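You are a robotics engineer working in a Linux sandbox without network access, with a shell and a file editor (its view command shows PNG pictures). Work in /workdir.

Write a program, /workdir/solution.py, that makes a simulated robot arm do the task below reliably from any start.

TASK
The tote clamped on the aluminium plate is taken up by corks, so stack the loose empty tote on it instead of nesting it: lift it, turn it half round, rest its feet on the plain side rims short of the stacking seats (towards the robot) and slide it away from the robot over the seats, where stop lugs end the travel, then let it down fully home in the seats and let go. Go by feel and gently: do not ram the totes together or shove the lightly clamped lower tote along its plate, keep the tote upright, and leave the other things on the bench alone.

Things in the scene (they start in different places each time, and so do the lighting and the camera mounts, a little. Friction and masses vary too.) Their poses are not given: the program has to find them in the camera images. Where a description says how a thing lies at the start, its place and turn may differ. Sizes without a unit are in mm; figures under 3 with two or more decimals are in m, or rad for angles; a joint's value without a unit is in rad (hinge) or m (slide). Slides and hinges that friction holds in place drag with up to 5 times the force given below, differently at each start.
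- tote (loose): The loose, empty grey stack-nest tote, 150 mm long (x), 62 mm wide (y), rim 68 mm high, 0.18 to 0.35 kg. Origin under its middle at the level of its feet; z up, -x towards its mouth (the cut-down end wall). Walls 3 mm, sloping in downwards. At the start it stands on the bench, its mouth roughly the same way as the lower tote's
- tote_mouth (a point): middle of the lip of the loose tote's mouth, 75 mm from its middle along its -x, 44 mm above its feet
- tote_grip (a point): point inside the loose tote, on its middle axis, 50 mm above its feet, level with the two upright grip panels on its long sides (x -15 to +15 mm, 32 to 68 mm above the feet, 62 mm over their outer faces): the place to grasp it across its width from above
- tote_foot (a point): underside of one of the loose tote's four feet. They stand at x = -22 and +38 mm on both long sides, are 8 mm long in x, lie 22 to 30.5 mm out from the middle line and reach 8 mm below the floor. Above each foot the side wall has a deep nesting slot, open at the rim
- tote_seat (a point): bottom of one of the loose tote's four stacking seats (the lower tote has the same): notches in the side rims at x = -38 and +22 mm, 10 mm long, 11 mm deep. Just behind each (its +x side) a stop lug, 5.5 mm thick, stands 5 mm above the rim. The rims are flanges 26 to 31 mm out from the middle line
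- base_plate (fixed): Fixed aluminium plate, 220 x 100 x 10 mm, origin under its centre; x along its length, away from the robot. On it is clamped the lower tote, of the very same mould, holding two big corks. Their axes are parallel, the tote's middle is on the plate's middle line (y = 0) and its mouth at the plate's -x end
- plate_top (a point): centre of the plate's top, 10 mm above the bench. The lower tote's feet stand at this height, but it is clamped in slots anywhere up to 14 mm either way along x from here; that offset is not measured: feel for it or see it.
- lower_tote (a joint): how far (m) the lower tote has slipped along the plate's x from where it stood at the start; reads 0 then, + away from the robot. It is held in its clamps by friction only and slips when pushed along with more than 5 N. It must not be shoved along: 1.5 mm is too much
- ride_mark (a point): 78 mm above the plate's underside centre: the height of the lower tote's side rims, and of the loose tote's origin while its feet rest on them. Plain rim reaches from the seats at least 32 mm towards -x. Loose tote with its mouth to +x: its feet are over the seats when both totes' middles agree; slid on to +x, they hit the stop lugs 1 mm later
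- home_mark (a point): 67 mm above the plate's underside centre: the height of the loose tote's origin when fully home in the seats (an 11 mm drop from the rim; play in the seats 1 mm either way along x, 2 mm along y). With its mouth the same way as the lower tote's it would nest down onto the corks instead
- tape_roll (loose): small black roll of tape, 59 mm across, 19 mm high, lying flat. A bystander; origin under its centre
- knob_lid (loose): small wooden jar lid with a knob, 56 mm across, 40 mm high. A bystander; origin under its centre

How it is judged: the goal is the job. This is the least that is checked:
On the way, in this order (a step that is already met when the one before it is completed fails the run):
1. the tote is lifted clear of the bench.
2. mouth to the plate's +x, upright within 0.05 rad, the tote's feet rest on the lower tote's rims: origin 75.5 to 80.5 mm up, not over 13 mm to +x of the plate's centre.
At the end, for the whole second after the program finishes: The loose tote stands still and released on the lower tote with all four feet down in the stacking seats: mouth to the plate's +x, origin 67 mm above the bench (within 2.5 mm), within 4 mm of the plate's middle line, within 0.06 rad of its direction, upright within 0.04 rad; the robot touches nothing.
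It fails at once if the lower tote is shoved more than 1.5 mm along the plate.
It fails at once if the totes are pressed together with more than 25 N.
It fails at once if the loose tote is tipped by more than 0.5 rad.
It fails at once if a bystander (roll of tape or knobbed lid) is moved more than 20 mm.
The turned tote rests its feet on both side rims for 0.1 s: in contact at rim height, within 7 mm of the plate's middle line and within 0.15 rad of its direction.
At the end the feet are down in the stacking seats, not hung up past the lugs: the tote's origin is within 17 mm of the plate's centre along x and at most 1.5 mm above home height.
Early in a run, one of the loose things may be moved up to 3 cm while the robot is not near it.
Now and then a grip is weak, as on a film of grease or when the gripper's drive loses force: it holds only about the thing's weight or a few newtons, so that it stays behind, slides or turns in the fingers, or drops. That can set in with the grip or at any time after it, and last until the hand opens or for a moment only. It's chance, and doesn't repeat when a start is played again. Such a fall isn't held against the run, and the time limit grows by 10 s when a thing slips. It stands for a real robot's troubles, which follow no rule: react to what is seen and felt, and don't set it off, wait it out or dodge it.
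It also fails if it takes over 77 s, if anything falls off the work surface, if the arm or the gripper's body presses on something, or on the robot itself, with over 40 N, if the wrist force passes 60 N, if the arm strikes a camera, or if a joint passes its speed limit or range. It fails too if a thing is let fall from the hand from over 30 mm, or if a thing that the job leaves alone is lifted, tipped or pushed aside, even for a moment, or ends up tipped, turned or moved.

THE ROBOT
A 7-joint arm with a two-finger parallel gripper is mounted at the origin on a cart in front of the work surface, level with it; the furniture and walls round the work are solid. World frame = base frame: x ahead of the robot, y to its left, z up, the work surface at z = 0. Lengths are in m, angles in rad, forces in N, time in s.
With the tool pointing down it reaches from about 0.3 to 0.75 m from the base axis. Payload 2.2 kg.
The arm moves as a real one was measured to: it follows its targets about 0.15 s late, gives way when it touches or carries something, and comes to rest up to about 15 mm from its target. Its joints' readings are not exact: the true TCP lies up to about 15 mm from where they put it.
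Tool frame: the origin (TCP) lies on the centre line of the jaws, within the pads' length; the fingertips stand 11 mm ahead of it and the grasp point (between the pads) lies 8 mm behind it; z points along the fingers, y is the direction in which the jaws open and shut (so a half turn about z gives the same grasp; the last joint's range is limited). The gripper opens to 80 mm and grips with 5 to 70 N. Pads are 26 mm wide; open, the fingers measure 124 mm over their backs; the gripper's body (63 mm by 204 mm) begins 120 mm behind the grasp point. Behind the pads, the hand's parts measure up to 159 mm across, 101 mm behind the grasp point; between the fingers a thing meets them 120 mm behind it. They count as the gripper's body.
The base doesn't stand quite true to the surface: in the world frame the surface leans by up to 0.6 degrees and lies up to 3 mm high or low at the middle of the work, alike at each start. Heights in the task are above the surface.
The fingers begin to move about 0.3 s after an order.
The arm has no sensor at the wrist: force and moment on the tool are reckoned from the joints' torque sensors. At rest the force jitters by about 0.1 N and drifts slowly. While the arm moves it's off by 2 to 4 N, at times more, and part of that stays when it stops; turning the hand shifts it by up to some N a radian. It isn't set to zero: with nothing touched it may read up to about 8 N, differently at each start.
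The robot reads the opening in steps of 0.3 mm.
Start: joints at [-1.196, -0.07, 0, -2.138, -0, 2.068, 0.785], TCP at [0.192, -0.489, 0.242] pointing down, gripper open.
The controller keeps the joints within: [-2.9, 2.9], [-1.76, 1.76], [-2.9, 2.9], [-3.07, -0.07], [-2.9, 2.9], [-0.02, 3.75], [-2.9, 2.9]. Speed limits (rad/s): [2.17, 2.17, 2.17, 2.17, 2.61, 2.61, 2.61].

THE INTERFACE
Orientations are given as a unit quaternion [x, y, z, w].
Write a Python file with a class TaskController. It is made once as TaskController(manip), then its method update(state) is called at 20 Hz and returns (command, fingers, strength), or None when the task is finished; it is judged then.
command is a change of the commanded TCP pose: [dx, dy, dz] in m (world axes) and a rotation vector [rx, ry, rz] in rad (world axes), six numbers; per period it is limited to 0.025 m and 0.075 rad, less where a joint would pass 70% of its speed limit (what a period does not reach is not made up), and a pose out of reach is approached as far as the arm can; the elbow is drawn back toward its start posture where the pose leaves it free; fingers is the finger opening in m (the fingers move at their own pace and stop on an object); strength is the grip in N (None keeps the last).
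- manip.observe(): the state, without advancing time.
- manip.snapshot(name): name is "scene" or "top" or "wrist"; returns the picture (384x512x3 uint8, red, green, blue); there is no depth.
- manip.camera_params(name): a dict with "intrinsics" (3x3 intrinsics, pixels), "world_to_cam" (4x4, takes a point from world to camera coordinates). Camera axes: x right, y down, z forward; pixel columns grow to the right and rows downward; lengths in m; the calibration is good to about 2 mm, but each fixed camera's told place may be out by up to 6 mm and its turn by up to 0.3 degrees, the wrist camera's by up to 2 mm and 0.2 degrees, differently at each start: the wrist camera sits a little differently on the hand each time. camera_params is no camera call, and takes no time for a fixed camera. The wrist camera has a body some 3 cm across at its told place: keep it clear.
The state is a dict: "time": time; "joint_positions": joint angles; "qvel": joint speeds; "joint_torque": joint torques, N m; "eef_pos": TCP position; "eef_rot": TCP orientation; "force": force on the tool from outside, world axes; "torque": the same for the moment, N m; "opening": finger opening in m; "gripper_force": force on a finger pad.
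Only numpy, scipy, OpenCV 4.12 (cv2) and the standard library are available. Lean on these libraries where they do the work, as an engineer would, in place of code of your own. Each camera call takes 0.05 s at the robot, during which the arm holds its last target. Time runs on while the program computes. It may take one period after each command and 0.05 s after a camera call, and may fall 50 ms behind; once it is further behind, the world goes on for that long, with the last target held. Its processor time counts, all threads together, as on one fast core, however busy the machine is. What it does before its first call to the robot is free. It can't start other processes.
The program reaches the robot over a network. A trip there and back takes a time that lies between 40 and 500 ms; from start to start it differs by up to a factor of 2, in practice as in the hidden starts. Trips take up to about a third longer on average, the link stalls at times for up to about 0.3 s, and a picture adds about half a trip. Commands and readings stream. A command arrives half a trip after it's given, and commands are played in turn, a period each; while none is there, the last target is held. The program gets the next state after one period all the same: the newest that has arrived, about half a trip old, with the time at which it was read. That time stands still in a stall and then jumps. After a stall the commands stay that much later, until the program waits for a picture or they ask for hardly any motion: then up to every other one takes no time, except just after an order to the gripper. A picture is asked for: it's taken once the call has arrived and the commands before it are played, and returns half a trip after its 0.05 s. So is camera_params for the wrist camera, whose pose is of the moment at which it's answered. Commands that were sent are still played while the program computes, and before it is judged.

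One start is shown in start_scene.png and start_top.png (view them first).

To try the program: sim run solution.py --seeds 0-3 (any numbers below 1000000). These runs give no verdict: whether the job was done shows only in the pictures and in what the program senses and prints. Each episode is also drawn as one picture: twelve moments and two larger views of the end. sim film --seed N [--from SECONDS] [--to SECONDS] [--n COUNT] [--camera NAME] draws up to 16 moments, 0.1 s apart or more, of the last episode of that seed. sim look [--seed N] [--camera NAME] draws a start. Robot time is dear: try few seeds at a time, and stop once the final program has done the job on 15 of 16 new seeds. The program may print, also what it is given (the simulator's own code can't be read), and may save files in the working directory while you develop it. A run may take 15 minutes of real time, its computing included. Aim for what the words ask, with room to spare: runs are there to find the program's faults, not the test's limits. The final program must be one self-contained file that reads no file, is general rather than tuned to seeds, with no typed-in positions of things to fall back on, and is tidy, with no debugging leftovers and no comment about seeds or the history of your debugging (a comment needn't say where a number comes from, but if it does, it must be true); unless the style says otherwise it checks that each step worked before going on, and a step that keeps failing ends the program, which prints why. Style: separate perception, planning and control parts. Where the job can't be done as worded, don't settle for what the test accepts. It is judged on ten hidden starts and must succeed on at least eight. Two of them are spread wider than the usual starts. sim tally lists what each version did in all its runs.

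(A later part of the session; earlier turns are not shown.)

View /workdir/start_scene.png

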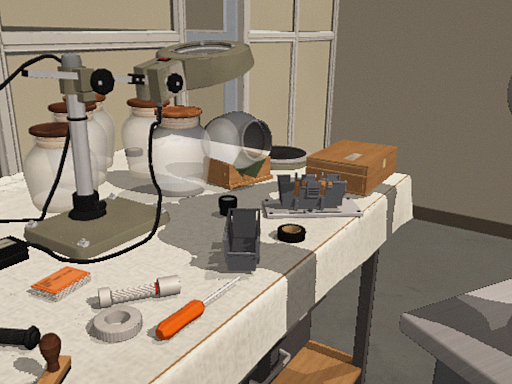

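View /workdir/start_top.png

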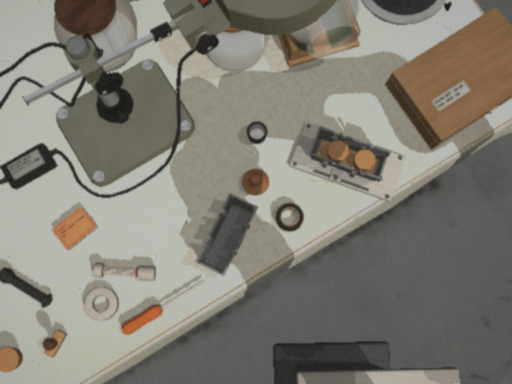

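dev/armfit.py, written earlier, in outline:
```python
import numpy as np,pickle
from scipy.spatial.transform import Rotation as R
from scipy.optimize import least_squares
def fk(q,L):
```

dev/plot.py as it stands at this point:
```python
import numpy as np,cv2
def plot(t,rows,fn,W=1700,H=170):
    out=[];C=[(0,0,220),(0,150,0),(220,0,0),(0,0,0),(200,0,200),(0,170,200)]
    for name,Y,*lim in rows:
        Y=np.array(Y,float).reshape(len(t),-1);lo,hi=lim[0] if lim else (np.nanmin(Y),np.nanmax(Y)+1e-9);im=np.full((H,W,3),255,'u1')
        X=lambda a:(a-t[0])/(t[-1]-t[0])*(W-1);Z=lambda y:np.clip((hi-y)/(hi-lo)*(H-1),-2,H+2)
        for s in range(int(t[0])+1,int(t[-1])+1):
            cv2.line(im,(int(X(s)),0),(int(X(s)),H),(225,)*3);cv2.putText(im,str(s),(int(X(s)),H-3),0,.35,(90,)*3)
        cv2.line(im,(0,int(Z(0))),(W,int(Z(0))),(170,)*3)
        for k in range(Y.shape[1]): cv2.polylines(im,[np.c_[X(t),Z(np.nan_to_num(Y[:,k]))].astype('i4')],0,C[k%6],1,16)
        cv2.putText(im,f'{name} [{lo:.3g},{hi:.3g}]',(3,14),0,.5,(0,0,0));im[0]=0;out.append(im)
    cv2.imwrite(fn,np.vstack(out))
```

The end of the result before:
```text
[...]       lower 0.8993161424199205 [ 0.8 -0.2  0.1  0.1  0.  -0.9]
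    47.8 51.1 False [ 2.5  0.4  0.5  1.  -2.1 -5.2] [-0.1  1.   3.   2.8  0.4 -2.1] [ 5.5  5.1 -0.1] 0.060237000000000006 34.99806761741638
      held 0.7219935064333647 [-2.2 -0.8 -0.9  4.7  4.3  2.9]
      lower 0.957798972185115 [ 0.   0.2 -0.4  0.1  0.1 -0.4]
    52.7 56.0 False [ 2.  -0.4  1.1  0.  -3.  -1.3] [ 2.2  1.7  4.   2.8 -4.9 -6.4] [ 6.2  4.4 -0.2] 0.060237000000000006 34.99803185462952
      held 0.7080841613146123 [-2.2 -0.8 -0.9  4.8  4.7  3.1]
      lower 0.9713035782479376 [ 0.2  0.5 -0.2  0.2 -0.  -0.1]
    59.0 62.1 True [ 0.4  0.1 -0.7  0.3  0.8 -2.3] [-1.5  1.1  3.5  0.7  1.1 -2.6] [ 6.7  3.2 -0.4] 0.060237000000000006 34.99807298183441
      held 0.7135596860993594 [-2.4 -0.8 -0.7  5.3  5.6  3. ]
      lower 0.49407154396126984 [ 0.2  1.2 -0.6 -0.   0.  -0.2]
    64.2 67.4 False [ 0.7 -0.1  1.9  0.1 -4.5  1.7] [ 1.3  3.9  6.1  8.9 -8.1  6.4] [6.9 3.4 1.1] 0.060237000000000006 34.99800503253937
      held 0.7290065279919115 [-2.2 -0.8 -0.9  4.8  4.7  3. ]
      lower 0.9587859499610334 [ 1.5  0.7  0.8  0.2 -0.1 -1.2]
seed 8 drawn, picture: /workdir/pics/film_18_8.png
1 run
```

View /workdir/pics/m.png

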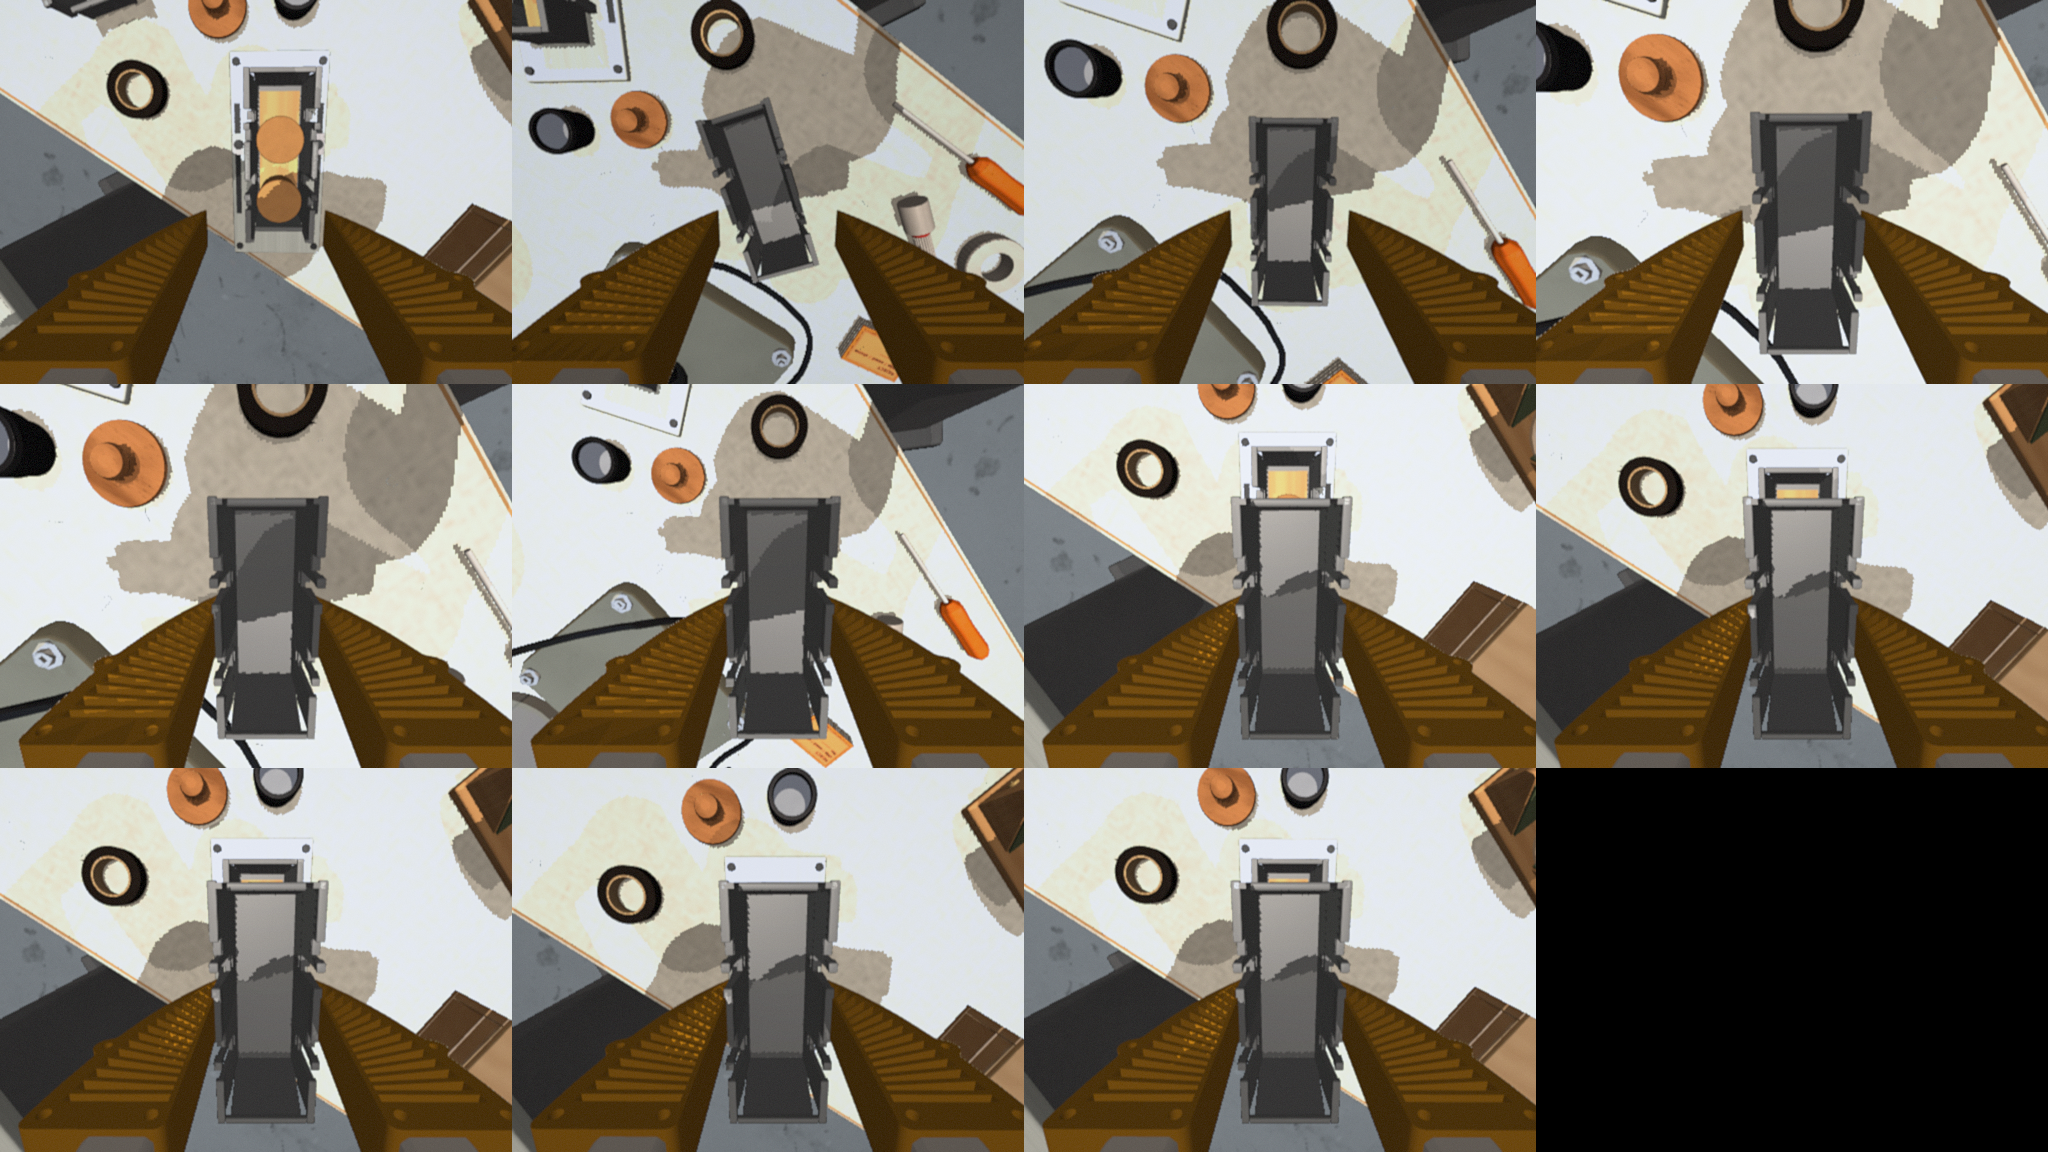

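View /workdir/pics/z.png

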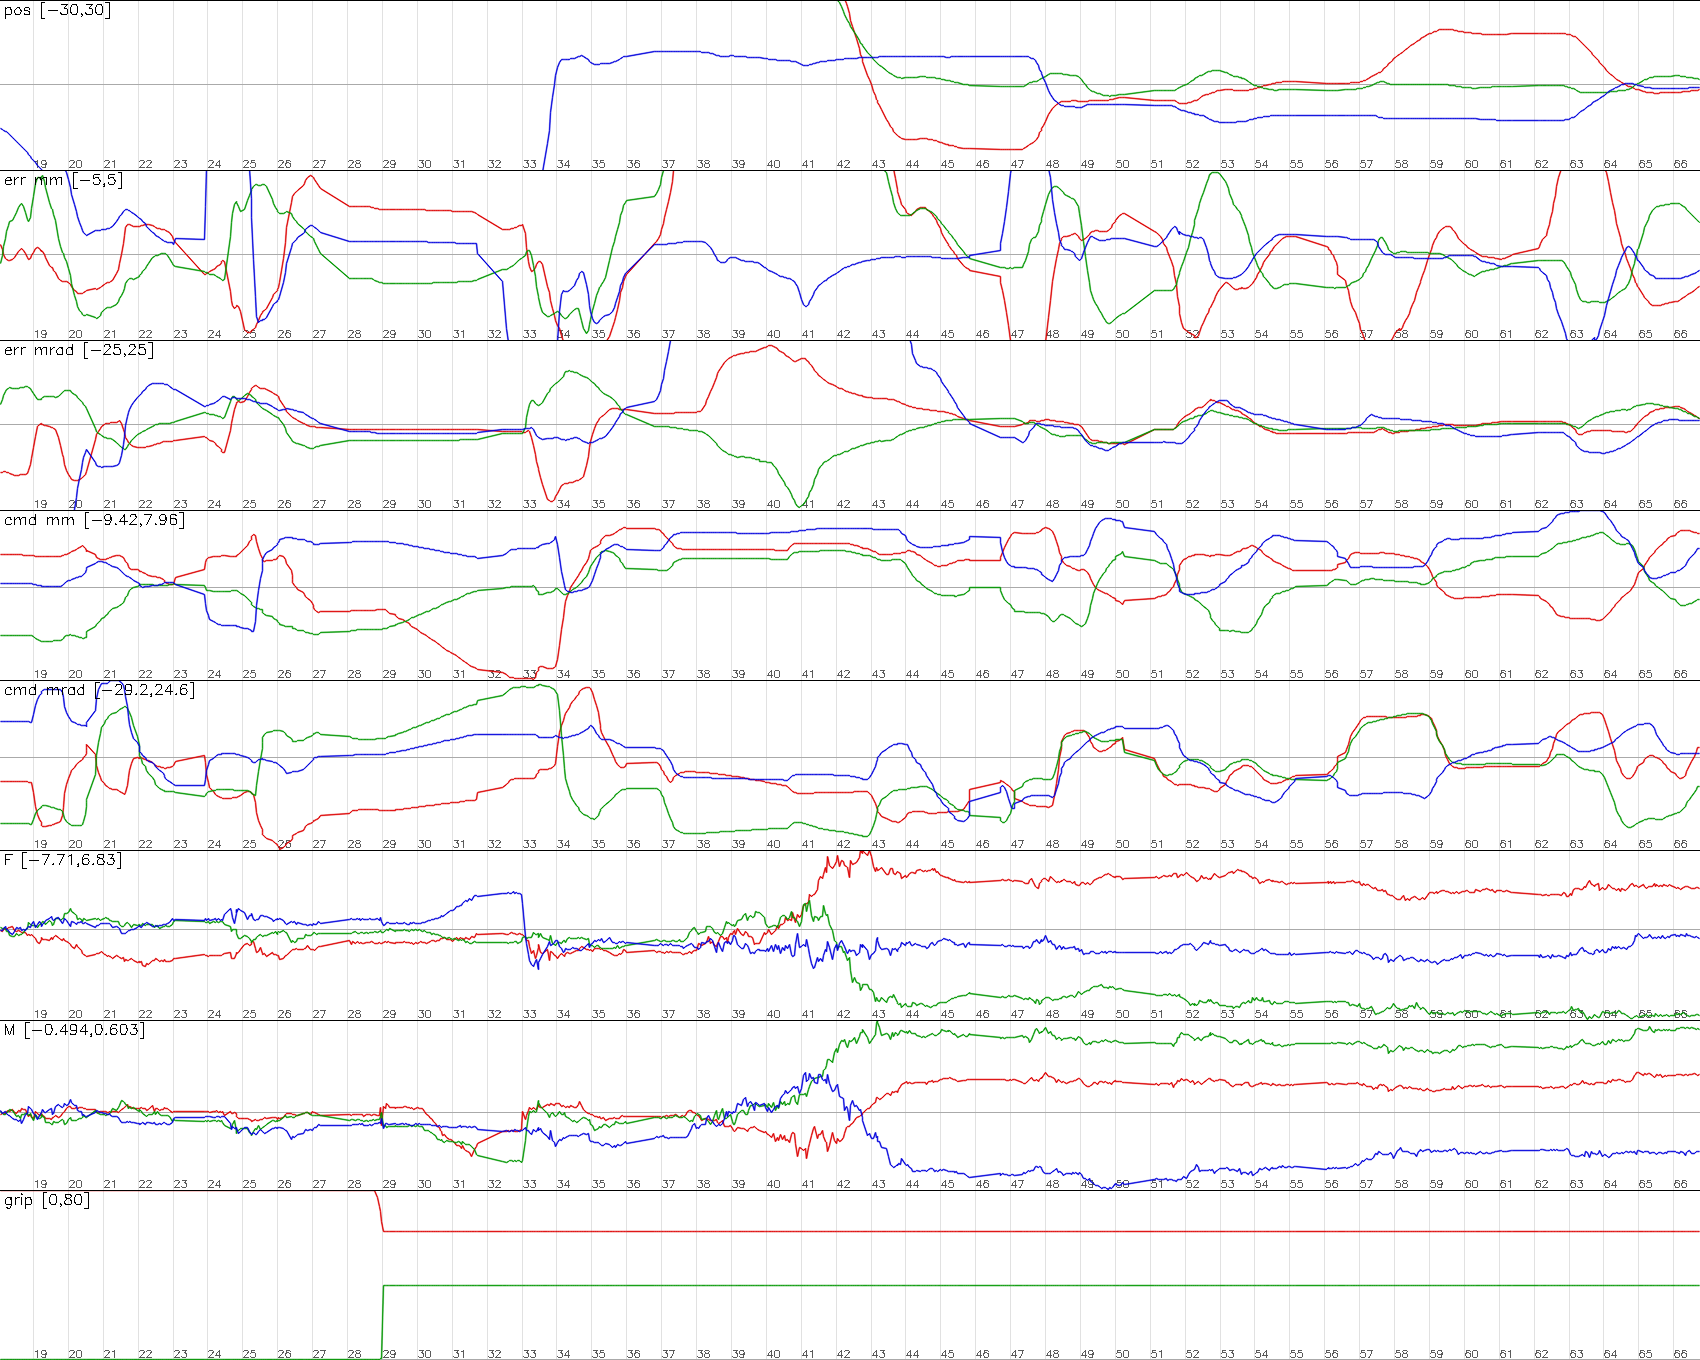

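```bash
cd /workdir; which gcc cc clang; cat > dev/armfit3.py <<'E'
import sys;sys.path.insert(0,'dev')
from armfit import *;from plot import plot
L=.3013
l=pickle.load(open(sys.argv[1],'rb'))[0];ex='ex' in sys.argv[1]
if ex: C=[(c,R.from_quat(r)) for _,c,r in l]
else: C=[(x[1][:3,3],R.from_matrix(x[1][:3,:3])) for x in l]
t=np.array([a[0]['time'] for a in l]);Q=np.array([a[0]['joint_positions'] for a in l])
br=[0]+[i for i in range(1,len(t)) if t[i]-t[i-1]>.5]+[len(t)]
tc=np.zeros(len(t))
for a,b in zip(br,br[1:]): k=np.arange(b-a)*.05;tc[a:b]=k+np.median(t[a:b]-k)
dt=.04;ts=np.arange(2,42.5 if ex else t[-1],dt);it=lambda a,b,c:np.array([np.interp(a,b,c[:,j]) for j in range(7)]).T
Qs=it(ts,t,Q);Js=np.array([fk(q,L)[2] for q in Qs]);Vs=np.gradient(Qs,dt,axis=0)
from scipy.ndimage import maximum_filter1d as mf
sp=mf(np.linalg.norm(np.einsum('nij,nj->ni',Js,Vs)*[1,1,1,.2,.2,.2],axis=1),15);W=1/(1+(sp/.03)**2);hold=(ts>33.1)*(not ex);contact=(ts>28.8)&(ts<33.3)&(not ex);W[contact]=0
A=np.einsum('nij,nik->njk',Js[:,:3],Js[:,:3]);B=np.einsum('nij,nik->njk',Js[:,3:],Js[:,3:]);Nn=np.array([np.linalg.svd(J)[2][-1] for J in Js])
QD=[];Qn=it(tc+.55,t,Q)
for q,(c,r) in zip(Qn,C):
    for _ in range(3):
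        p,rr,J=fk(q,L);q=q+np.linalg.pinv(J)@np.r_[c-p,(r*R.from_matrix(rr).inv()).as_rotvec()]
    QD.append(q)
QD=np.array(QD);Kq=np.diag([40,30,50,25,35,25,10.]);Dq=np.diag([4,6,5,5,3,2,1.])
def sim(X,full=False):
    qd=np.array([it(ts-x[0],tc,QD) for x in X]);q=np.tile(Qs[0],(len(X),1));v=0*q;out=[];c=X[:,:,None,None];z=np.zeros(len(X))
    for n in range(len(ts)):
        if contact[n]: q[:]=Qs[n]
        out.append(q.copy())
        K=A[n]*c[:,1]+B[n]*c[:,2]+Kq;M=(A[n]*4+np.diag([.5,.5,.5,.3,.1,.1,.1]))*c[:,21]/dt;D=A[n]*c[:,3]+B[n]*c[:,4]+Dq*c[:,5]+K*dt/2+M
        tau=np.einsum('pij,pj->pi',K,qd[:,n]-q)+X[:,13:20]-np.outer(X[:,20]*hold[n],Js[n,2])+np.outer((Qs[n]-q)@Nn[n]*80,Nn[n])+np.einsum('pij,pj->pi',M,v)
        for _ in range(5):
            for j in range(7):
                r=tau[:,j]-(D[:,j]*v).sum(1)+D[:,j,j]*v[:,j];v[:,j]=(r-np.clip(r,-X[:,6+j],X[:,6+j]))/D[:,j,j]
        q=q+v*dt
    e=np.array(out).transpose(1,0,2)-Qs
    if full: return e[0]
    return np.c_[(np.einsum('nij,pnj->pni',Js,e)*[1e3,1e3,1e3,300,300,300]*W[:,None]).reshape(len(X),-1),X[:,13:20]*10]
x=np.r_[.4,400,12,10,1,1,.4,1,.4,.5,.5,.8,.3,np.zeros(7),2,.5];s=np.r_[.01,10,.5,2,.1,.05,np.ones(14)*.02,.1,.05]
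def jac(x): r=sim(np.vstack([x,x+np.diag(s)]));return ((r[1:]-r[0])/s[:,None]).T
o=least_squares(lambda x:sim(x[None])[0],x,jac,x_scale=s,max_nfev=25,loss='soft_l1',bounds=(np.r_[np.zeros(13),-np.ones(7)*9,0,0],np.inf))
print(o.fun[:-7].reshape(-1,6).std(0),'\n',o.x[:6],'\nf',o.x[6:13],'\nb',o.x[13:])
if not ex:
    e=sim(o.x[None],1);m=ts>43.5;qd=it(ts-o.x[0],tc,QD)
    plot(ts[m],[('q%d'%(j+1),np.c_[qd[m,j],Qs[m,j],Qs[m,j]+e[m,j]]*1e3-Qs[-1,j]*1e3) for j in range(7)],'pics/z.png')
E
export OMP_NUM_THREADS=1; python3 dev/armfit3.py data/ex.pkl >/tmp/a & python3 dev/armfit3.py data/id.pkl; wait; cat /tmp/a
```

View /workdir/pics/z.png

```text
[0.974 0.963 0.826 0.406 0.635 0.931] 
 [  0.6   181.458   6.263   8.24    0.69    1.609] 
f [0.697 0.708 0.742 0.486 0.803 0.871 0.278] 
b [-0.406  0.388  0.071 -0.146 -0.114  0.027  0.086  0.596  1.241]
[0.564 0.929 0.505 0.479 0.568 0.74 ] 
 [  0.322 242.714   9.549   0.      2.679   1.501] 
f [0.074 0.901 0.478 0.46  0.686 1.128 0.298] 
b [-0.025  0.518 -1.562 -0.294  0.214  0.055 -0.023  2.893  0.742]
which: no gcc in (/usr/local/sbin:/usr/local/bin:/usr/sbin:/usr/bin:/sbin:/bin)
which: no cc in (/usr/local/sbin:/usr/local/bin:/usr/sbin:/usr/bin:/sbin:/bin)
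which: no clang in (/usr/local/sbin:/usr/local/bin:/usr/sbin:/usr/bin:/sbin:/bin)
```

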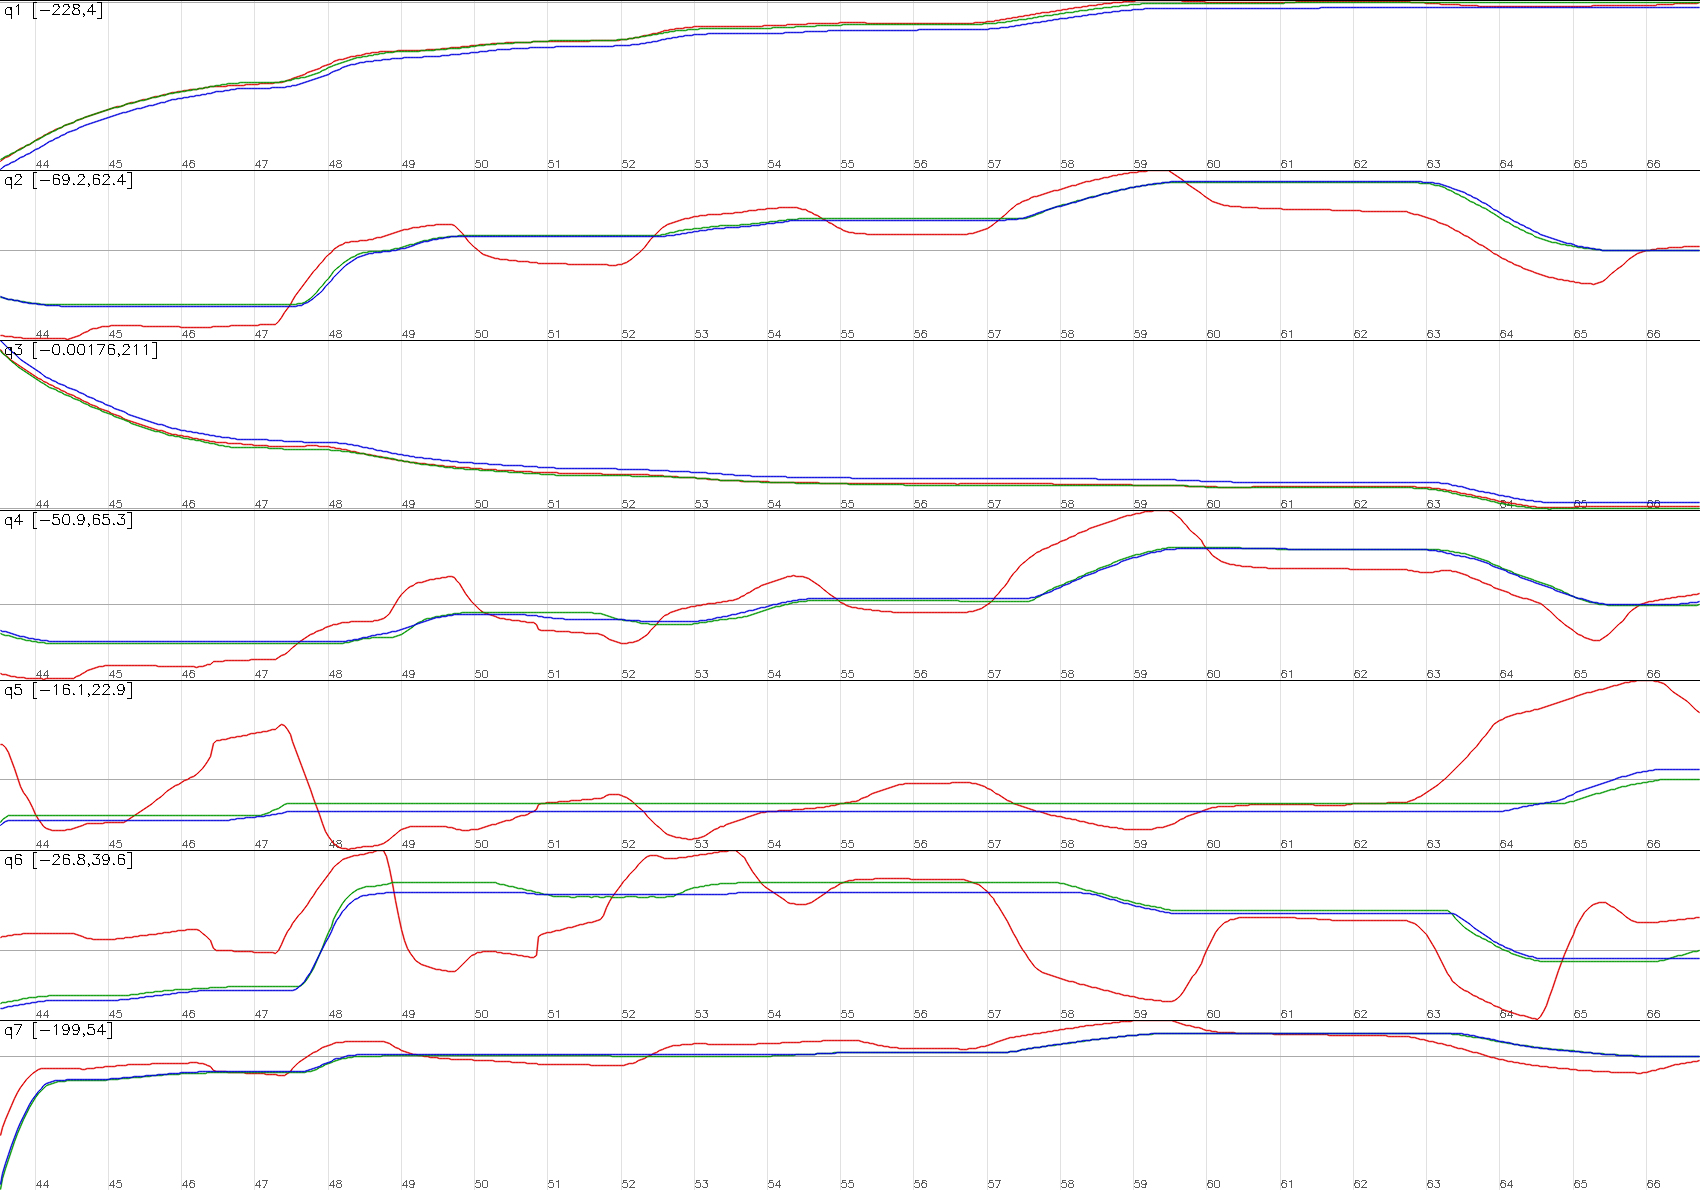

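```bash
cd /workdir; cat > dev/tune.py <<'E'
import sys;sys.path.insert(0,'dev')
from armfit import *;from plot import plot
rng=np.random.default_rng(int(sys.argv[1]));P=40;dt=.05
U=lambda a,b,*s:rng.uniform(a,b,(P,)+s)
q2=U(.05,.45);q4=-2.45+1.6*q2
J=np.array([fk([.08,a,0,b,0,a-b,0],.3013)[2] for a,b in zip(q2,q4)])
for i,a in enumerate(U(.7,1.3)): r=R.from_euler('z',-a).as_matrix();J[i]=np.vstack([r@J[i,:3],r@J[i,3:]])
A=np.einsum('nij,nik->njk',J[:,:3],J[:,:3]);B=np.einsum('nij,nik->njk',J[:,3:],J[:,3:]);Kq=np.diag([40,30,50,25,35,25,10.]);Dq=np.diag([4,6,5,5,3,2,1.])
u=U(0,1,1,1);K=A*(170+150*u)+B*(6+4*u)+Kq;M=(A*4+np.diag([.5,.5,.5,.3,.1,.1,.1]))/dt;D=A*U(0,15,1,1)+B*U(.7,2.5,1,1)+Dq*U(1,1.6,1,1)+K*dt/2+M
f=(np.array([0,.71,0,.48,.8,.87,.28])+u[:,0]*[0,.25,0,0,-.1,.25,0])*U(.87,1.13,7);f[:,0]=U(0,.25);f[:,2]=U(0,.25)
b=np.array([0,.45,0,-.2,0,0,0])+U(-.1,.1,7)-J[:,2]*U(.5,2,1);dl=rng.integers(3,13,P);lag=dl+rng.integers(3,8,P)
J6=J*[1,1,0,1,1,1,1];Ji=np.linalg.pinv(J);Ji6=np.linalg.pinv(J6);Cc=J@np.linalg.inv(A*240+B*8+Kq);fc=np.array([0,.83,0,.47,.74,1.,.29])
cs=lambda n:(1-np.cos(np.linspace(0,np.pi,n)))[:,None]/2;ln=lambda n:np.linspace(0,1,n)[:,None]
g=[np.zeros((30,3))]
for d,w in (([10,0,-22],cs(20)),([0,0,0],ln(30)),([0,0,-8],ln(30)),([0,0,0],ln(16)),([19,0,0],ln(64)),([0,0,0],ln(16))): g.append(g[-1][-1]+w*np.array(d)*1e-3)
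G=np.vstack(g);G=np.c_[G,G*0];mv=lambda A,x:np.einsum('pij,cpj->cpi',A,x)
q0=np.linalg.solve(K,(b+f*np.sign(U(-1,1,7)))[...,None])[...,0];tr0=-np.einsum('pij,pj->pi',J@np.linalg.inv(K),b*U(.5,1.2,1));Wt=np.array([1,1,1,.2,.2,.2])
def run(X,full=False):
    X=np.exp(X);share,tol,ki,kv,al,gate,dz,kr,cl=[X[:,i,None,None] for i in range(9)];n=len(X)
    q=np.tile(q0,(n,1,1));v=q*0;trim=np.tile(tr0,(n,1,1));s=q*0;cmd=np.zeros((len(G),n,P,6));E=[];ar=np.arange(P)
    for k in range(len(G)):
        h=mv(J,q);past=G[np.maximum(k-lag,0)];late=past-h;E.append(G[np.maximum(k-dl-4,0)]-h);tv=(G[k]-past)[None]
        cross=late-tv*(late*tv).sum(2,keepdims=True)/((tv*tv).sum(2,keepdims=True)+1e-3**2)
        e=mv(Ji6,cross);e2=np.clip(e-np.clip(e,-dz,dz),-cl,cl)
        trim=trim+dt*ki/(lag*dt)[:,None]*mv(J,e2)*(1+(kr-1)*(Wt<1))/(1+(tv*tv).sum(2,keepdims=True)/gate**2)
        vel=(G[k]-G[max(k-1,0)])/dt
        s+=np.minimum(al,1)*(np.clip(e/tol+(Ji6@vel)/kv,-1,1)-s);cmd[k]=G[k]+trim+mv(Cc,share*fc*s)
        tau=mv(K,mv(Ji,cmd[np.maximum(k-dl,0),:,ar].swapaxes(0,1))-q)+b+mv(M,v)
        for _ in range(4):
            for j in range(7):
                r=tau[...,j]-(D[:,j]*v).sum(2)+D[:,j,j]*v[...,j];v[...,j]=(r-np.clip(r,-f[:,j],f[:,j]))/D[:,j,j]
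        q=q+v*dt
    E=np.array(E)*1e3
    if full: return E[:,0]
    return (((E[80:]/[2.5,1,1.3,5,8,7])**2).sum(3)**1.3).mean((0,2))
m=np.log([.75,.004,.35,.003,.5,.01,.0005,1,.01]);sd=np.array([.2]+[.6]*8)
for it in range(14):
    X=m+sd*rng.standard_normal((50,9));X[0]=m;c=run(X);el=X[np.argsort(c)[:10]];m=el.mean(0);sd=.6*sd+.45*el.std(0)
    if it in(0,13):print(c[0],np.exp(m)*[1,1e3,1,1e3,1,1e3,1e3,1,1e3])
E=run(m[None],1);print(np.percentile(abs(E[80:]).max(0),[50,90,100],axis=0))
plot(np.arange(len(G))*dt,[(n,E[:,:12,i]) for i,n in enumerate('x y z r p yaw'.split())],'pics/z.png')
E
export OMP_NUM_THREADS=1; for i in 1 2 3; do python3 dev/tune.py $i > /tmp/t$i & done; wait; cat /tmp/t[123]
```

```text
1.3017259493078361 [ 0.908  3.579  0.355  2.371  0.456 10.946  0.5    0.747 10.495]
0.20308732101439503 [ 0.966  1.019  0.533  1.422  1.964 16.424  0.222  0.875 16.721]
[[0.722 0.639 0.768 1.913 1.674 1.657]
 [1.177 0.944 1.053 3.511 3.061 2.718]
 [1.541 1.239 1.626 3.896 4.683 5.561]]
1.4008538283857843 [0.959 3.261 0.347 2.756 0.478 9.015 0.571 0.853 9.879]
0.23611176736783968 [ 0.975  1.189  0.601  2.933  1.418 10.815  0.134  0.972 11.611]
[[0.819 0.714 0.745 1.947 2.03  2.16 ]
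 [1.224 1.026 1.176 3.275 3.2   3.138]
 [1.82  1.459 1.523 4.129 3.755 4.286]]
1.1502869382867253 [0.877 2.314 0.404 2.475 0.566 8.958 0.495 0.902 8.225]
0.22651044940774892 [ 0.953  0.909  0.56   1.526  2.629 21.05   0.181  1.849 35.818]
[[0.814 0.659 0.705 2.066 2.186 2.107]
 [1.427 1.051 1.034 3.655 3.429 3.109]
 [1.851 1.259 1.408 4.102 4.311 5.422]]
```

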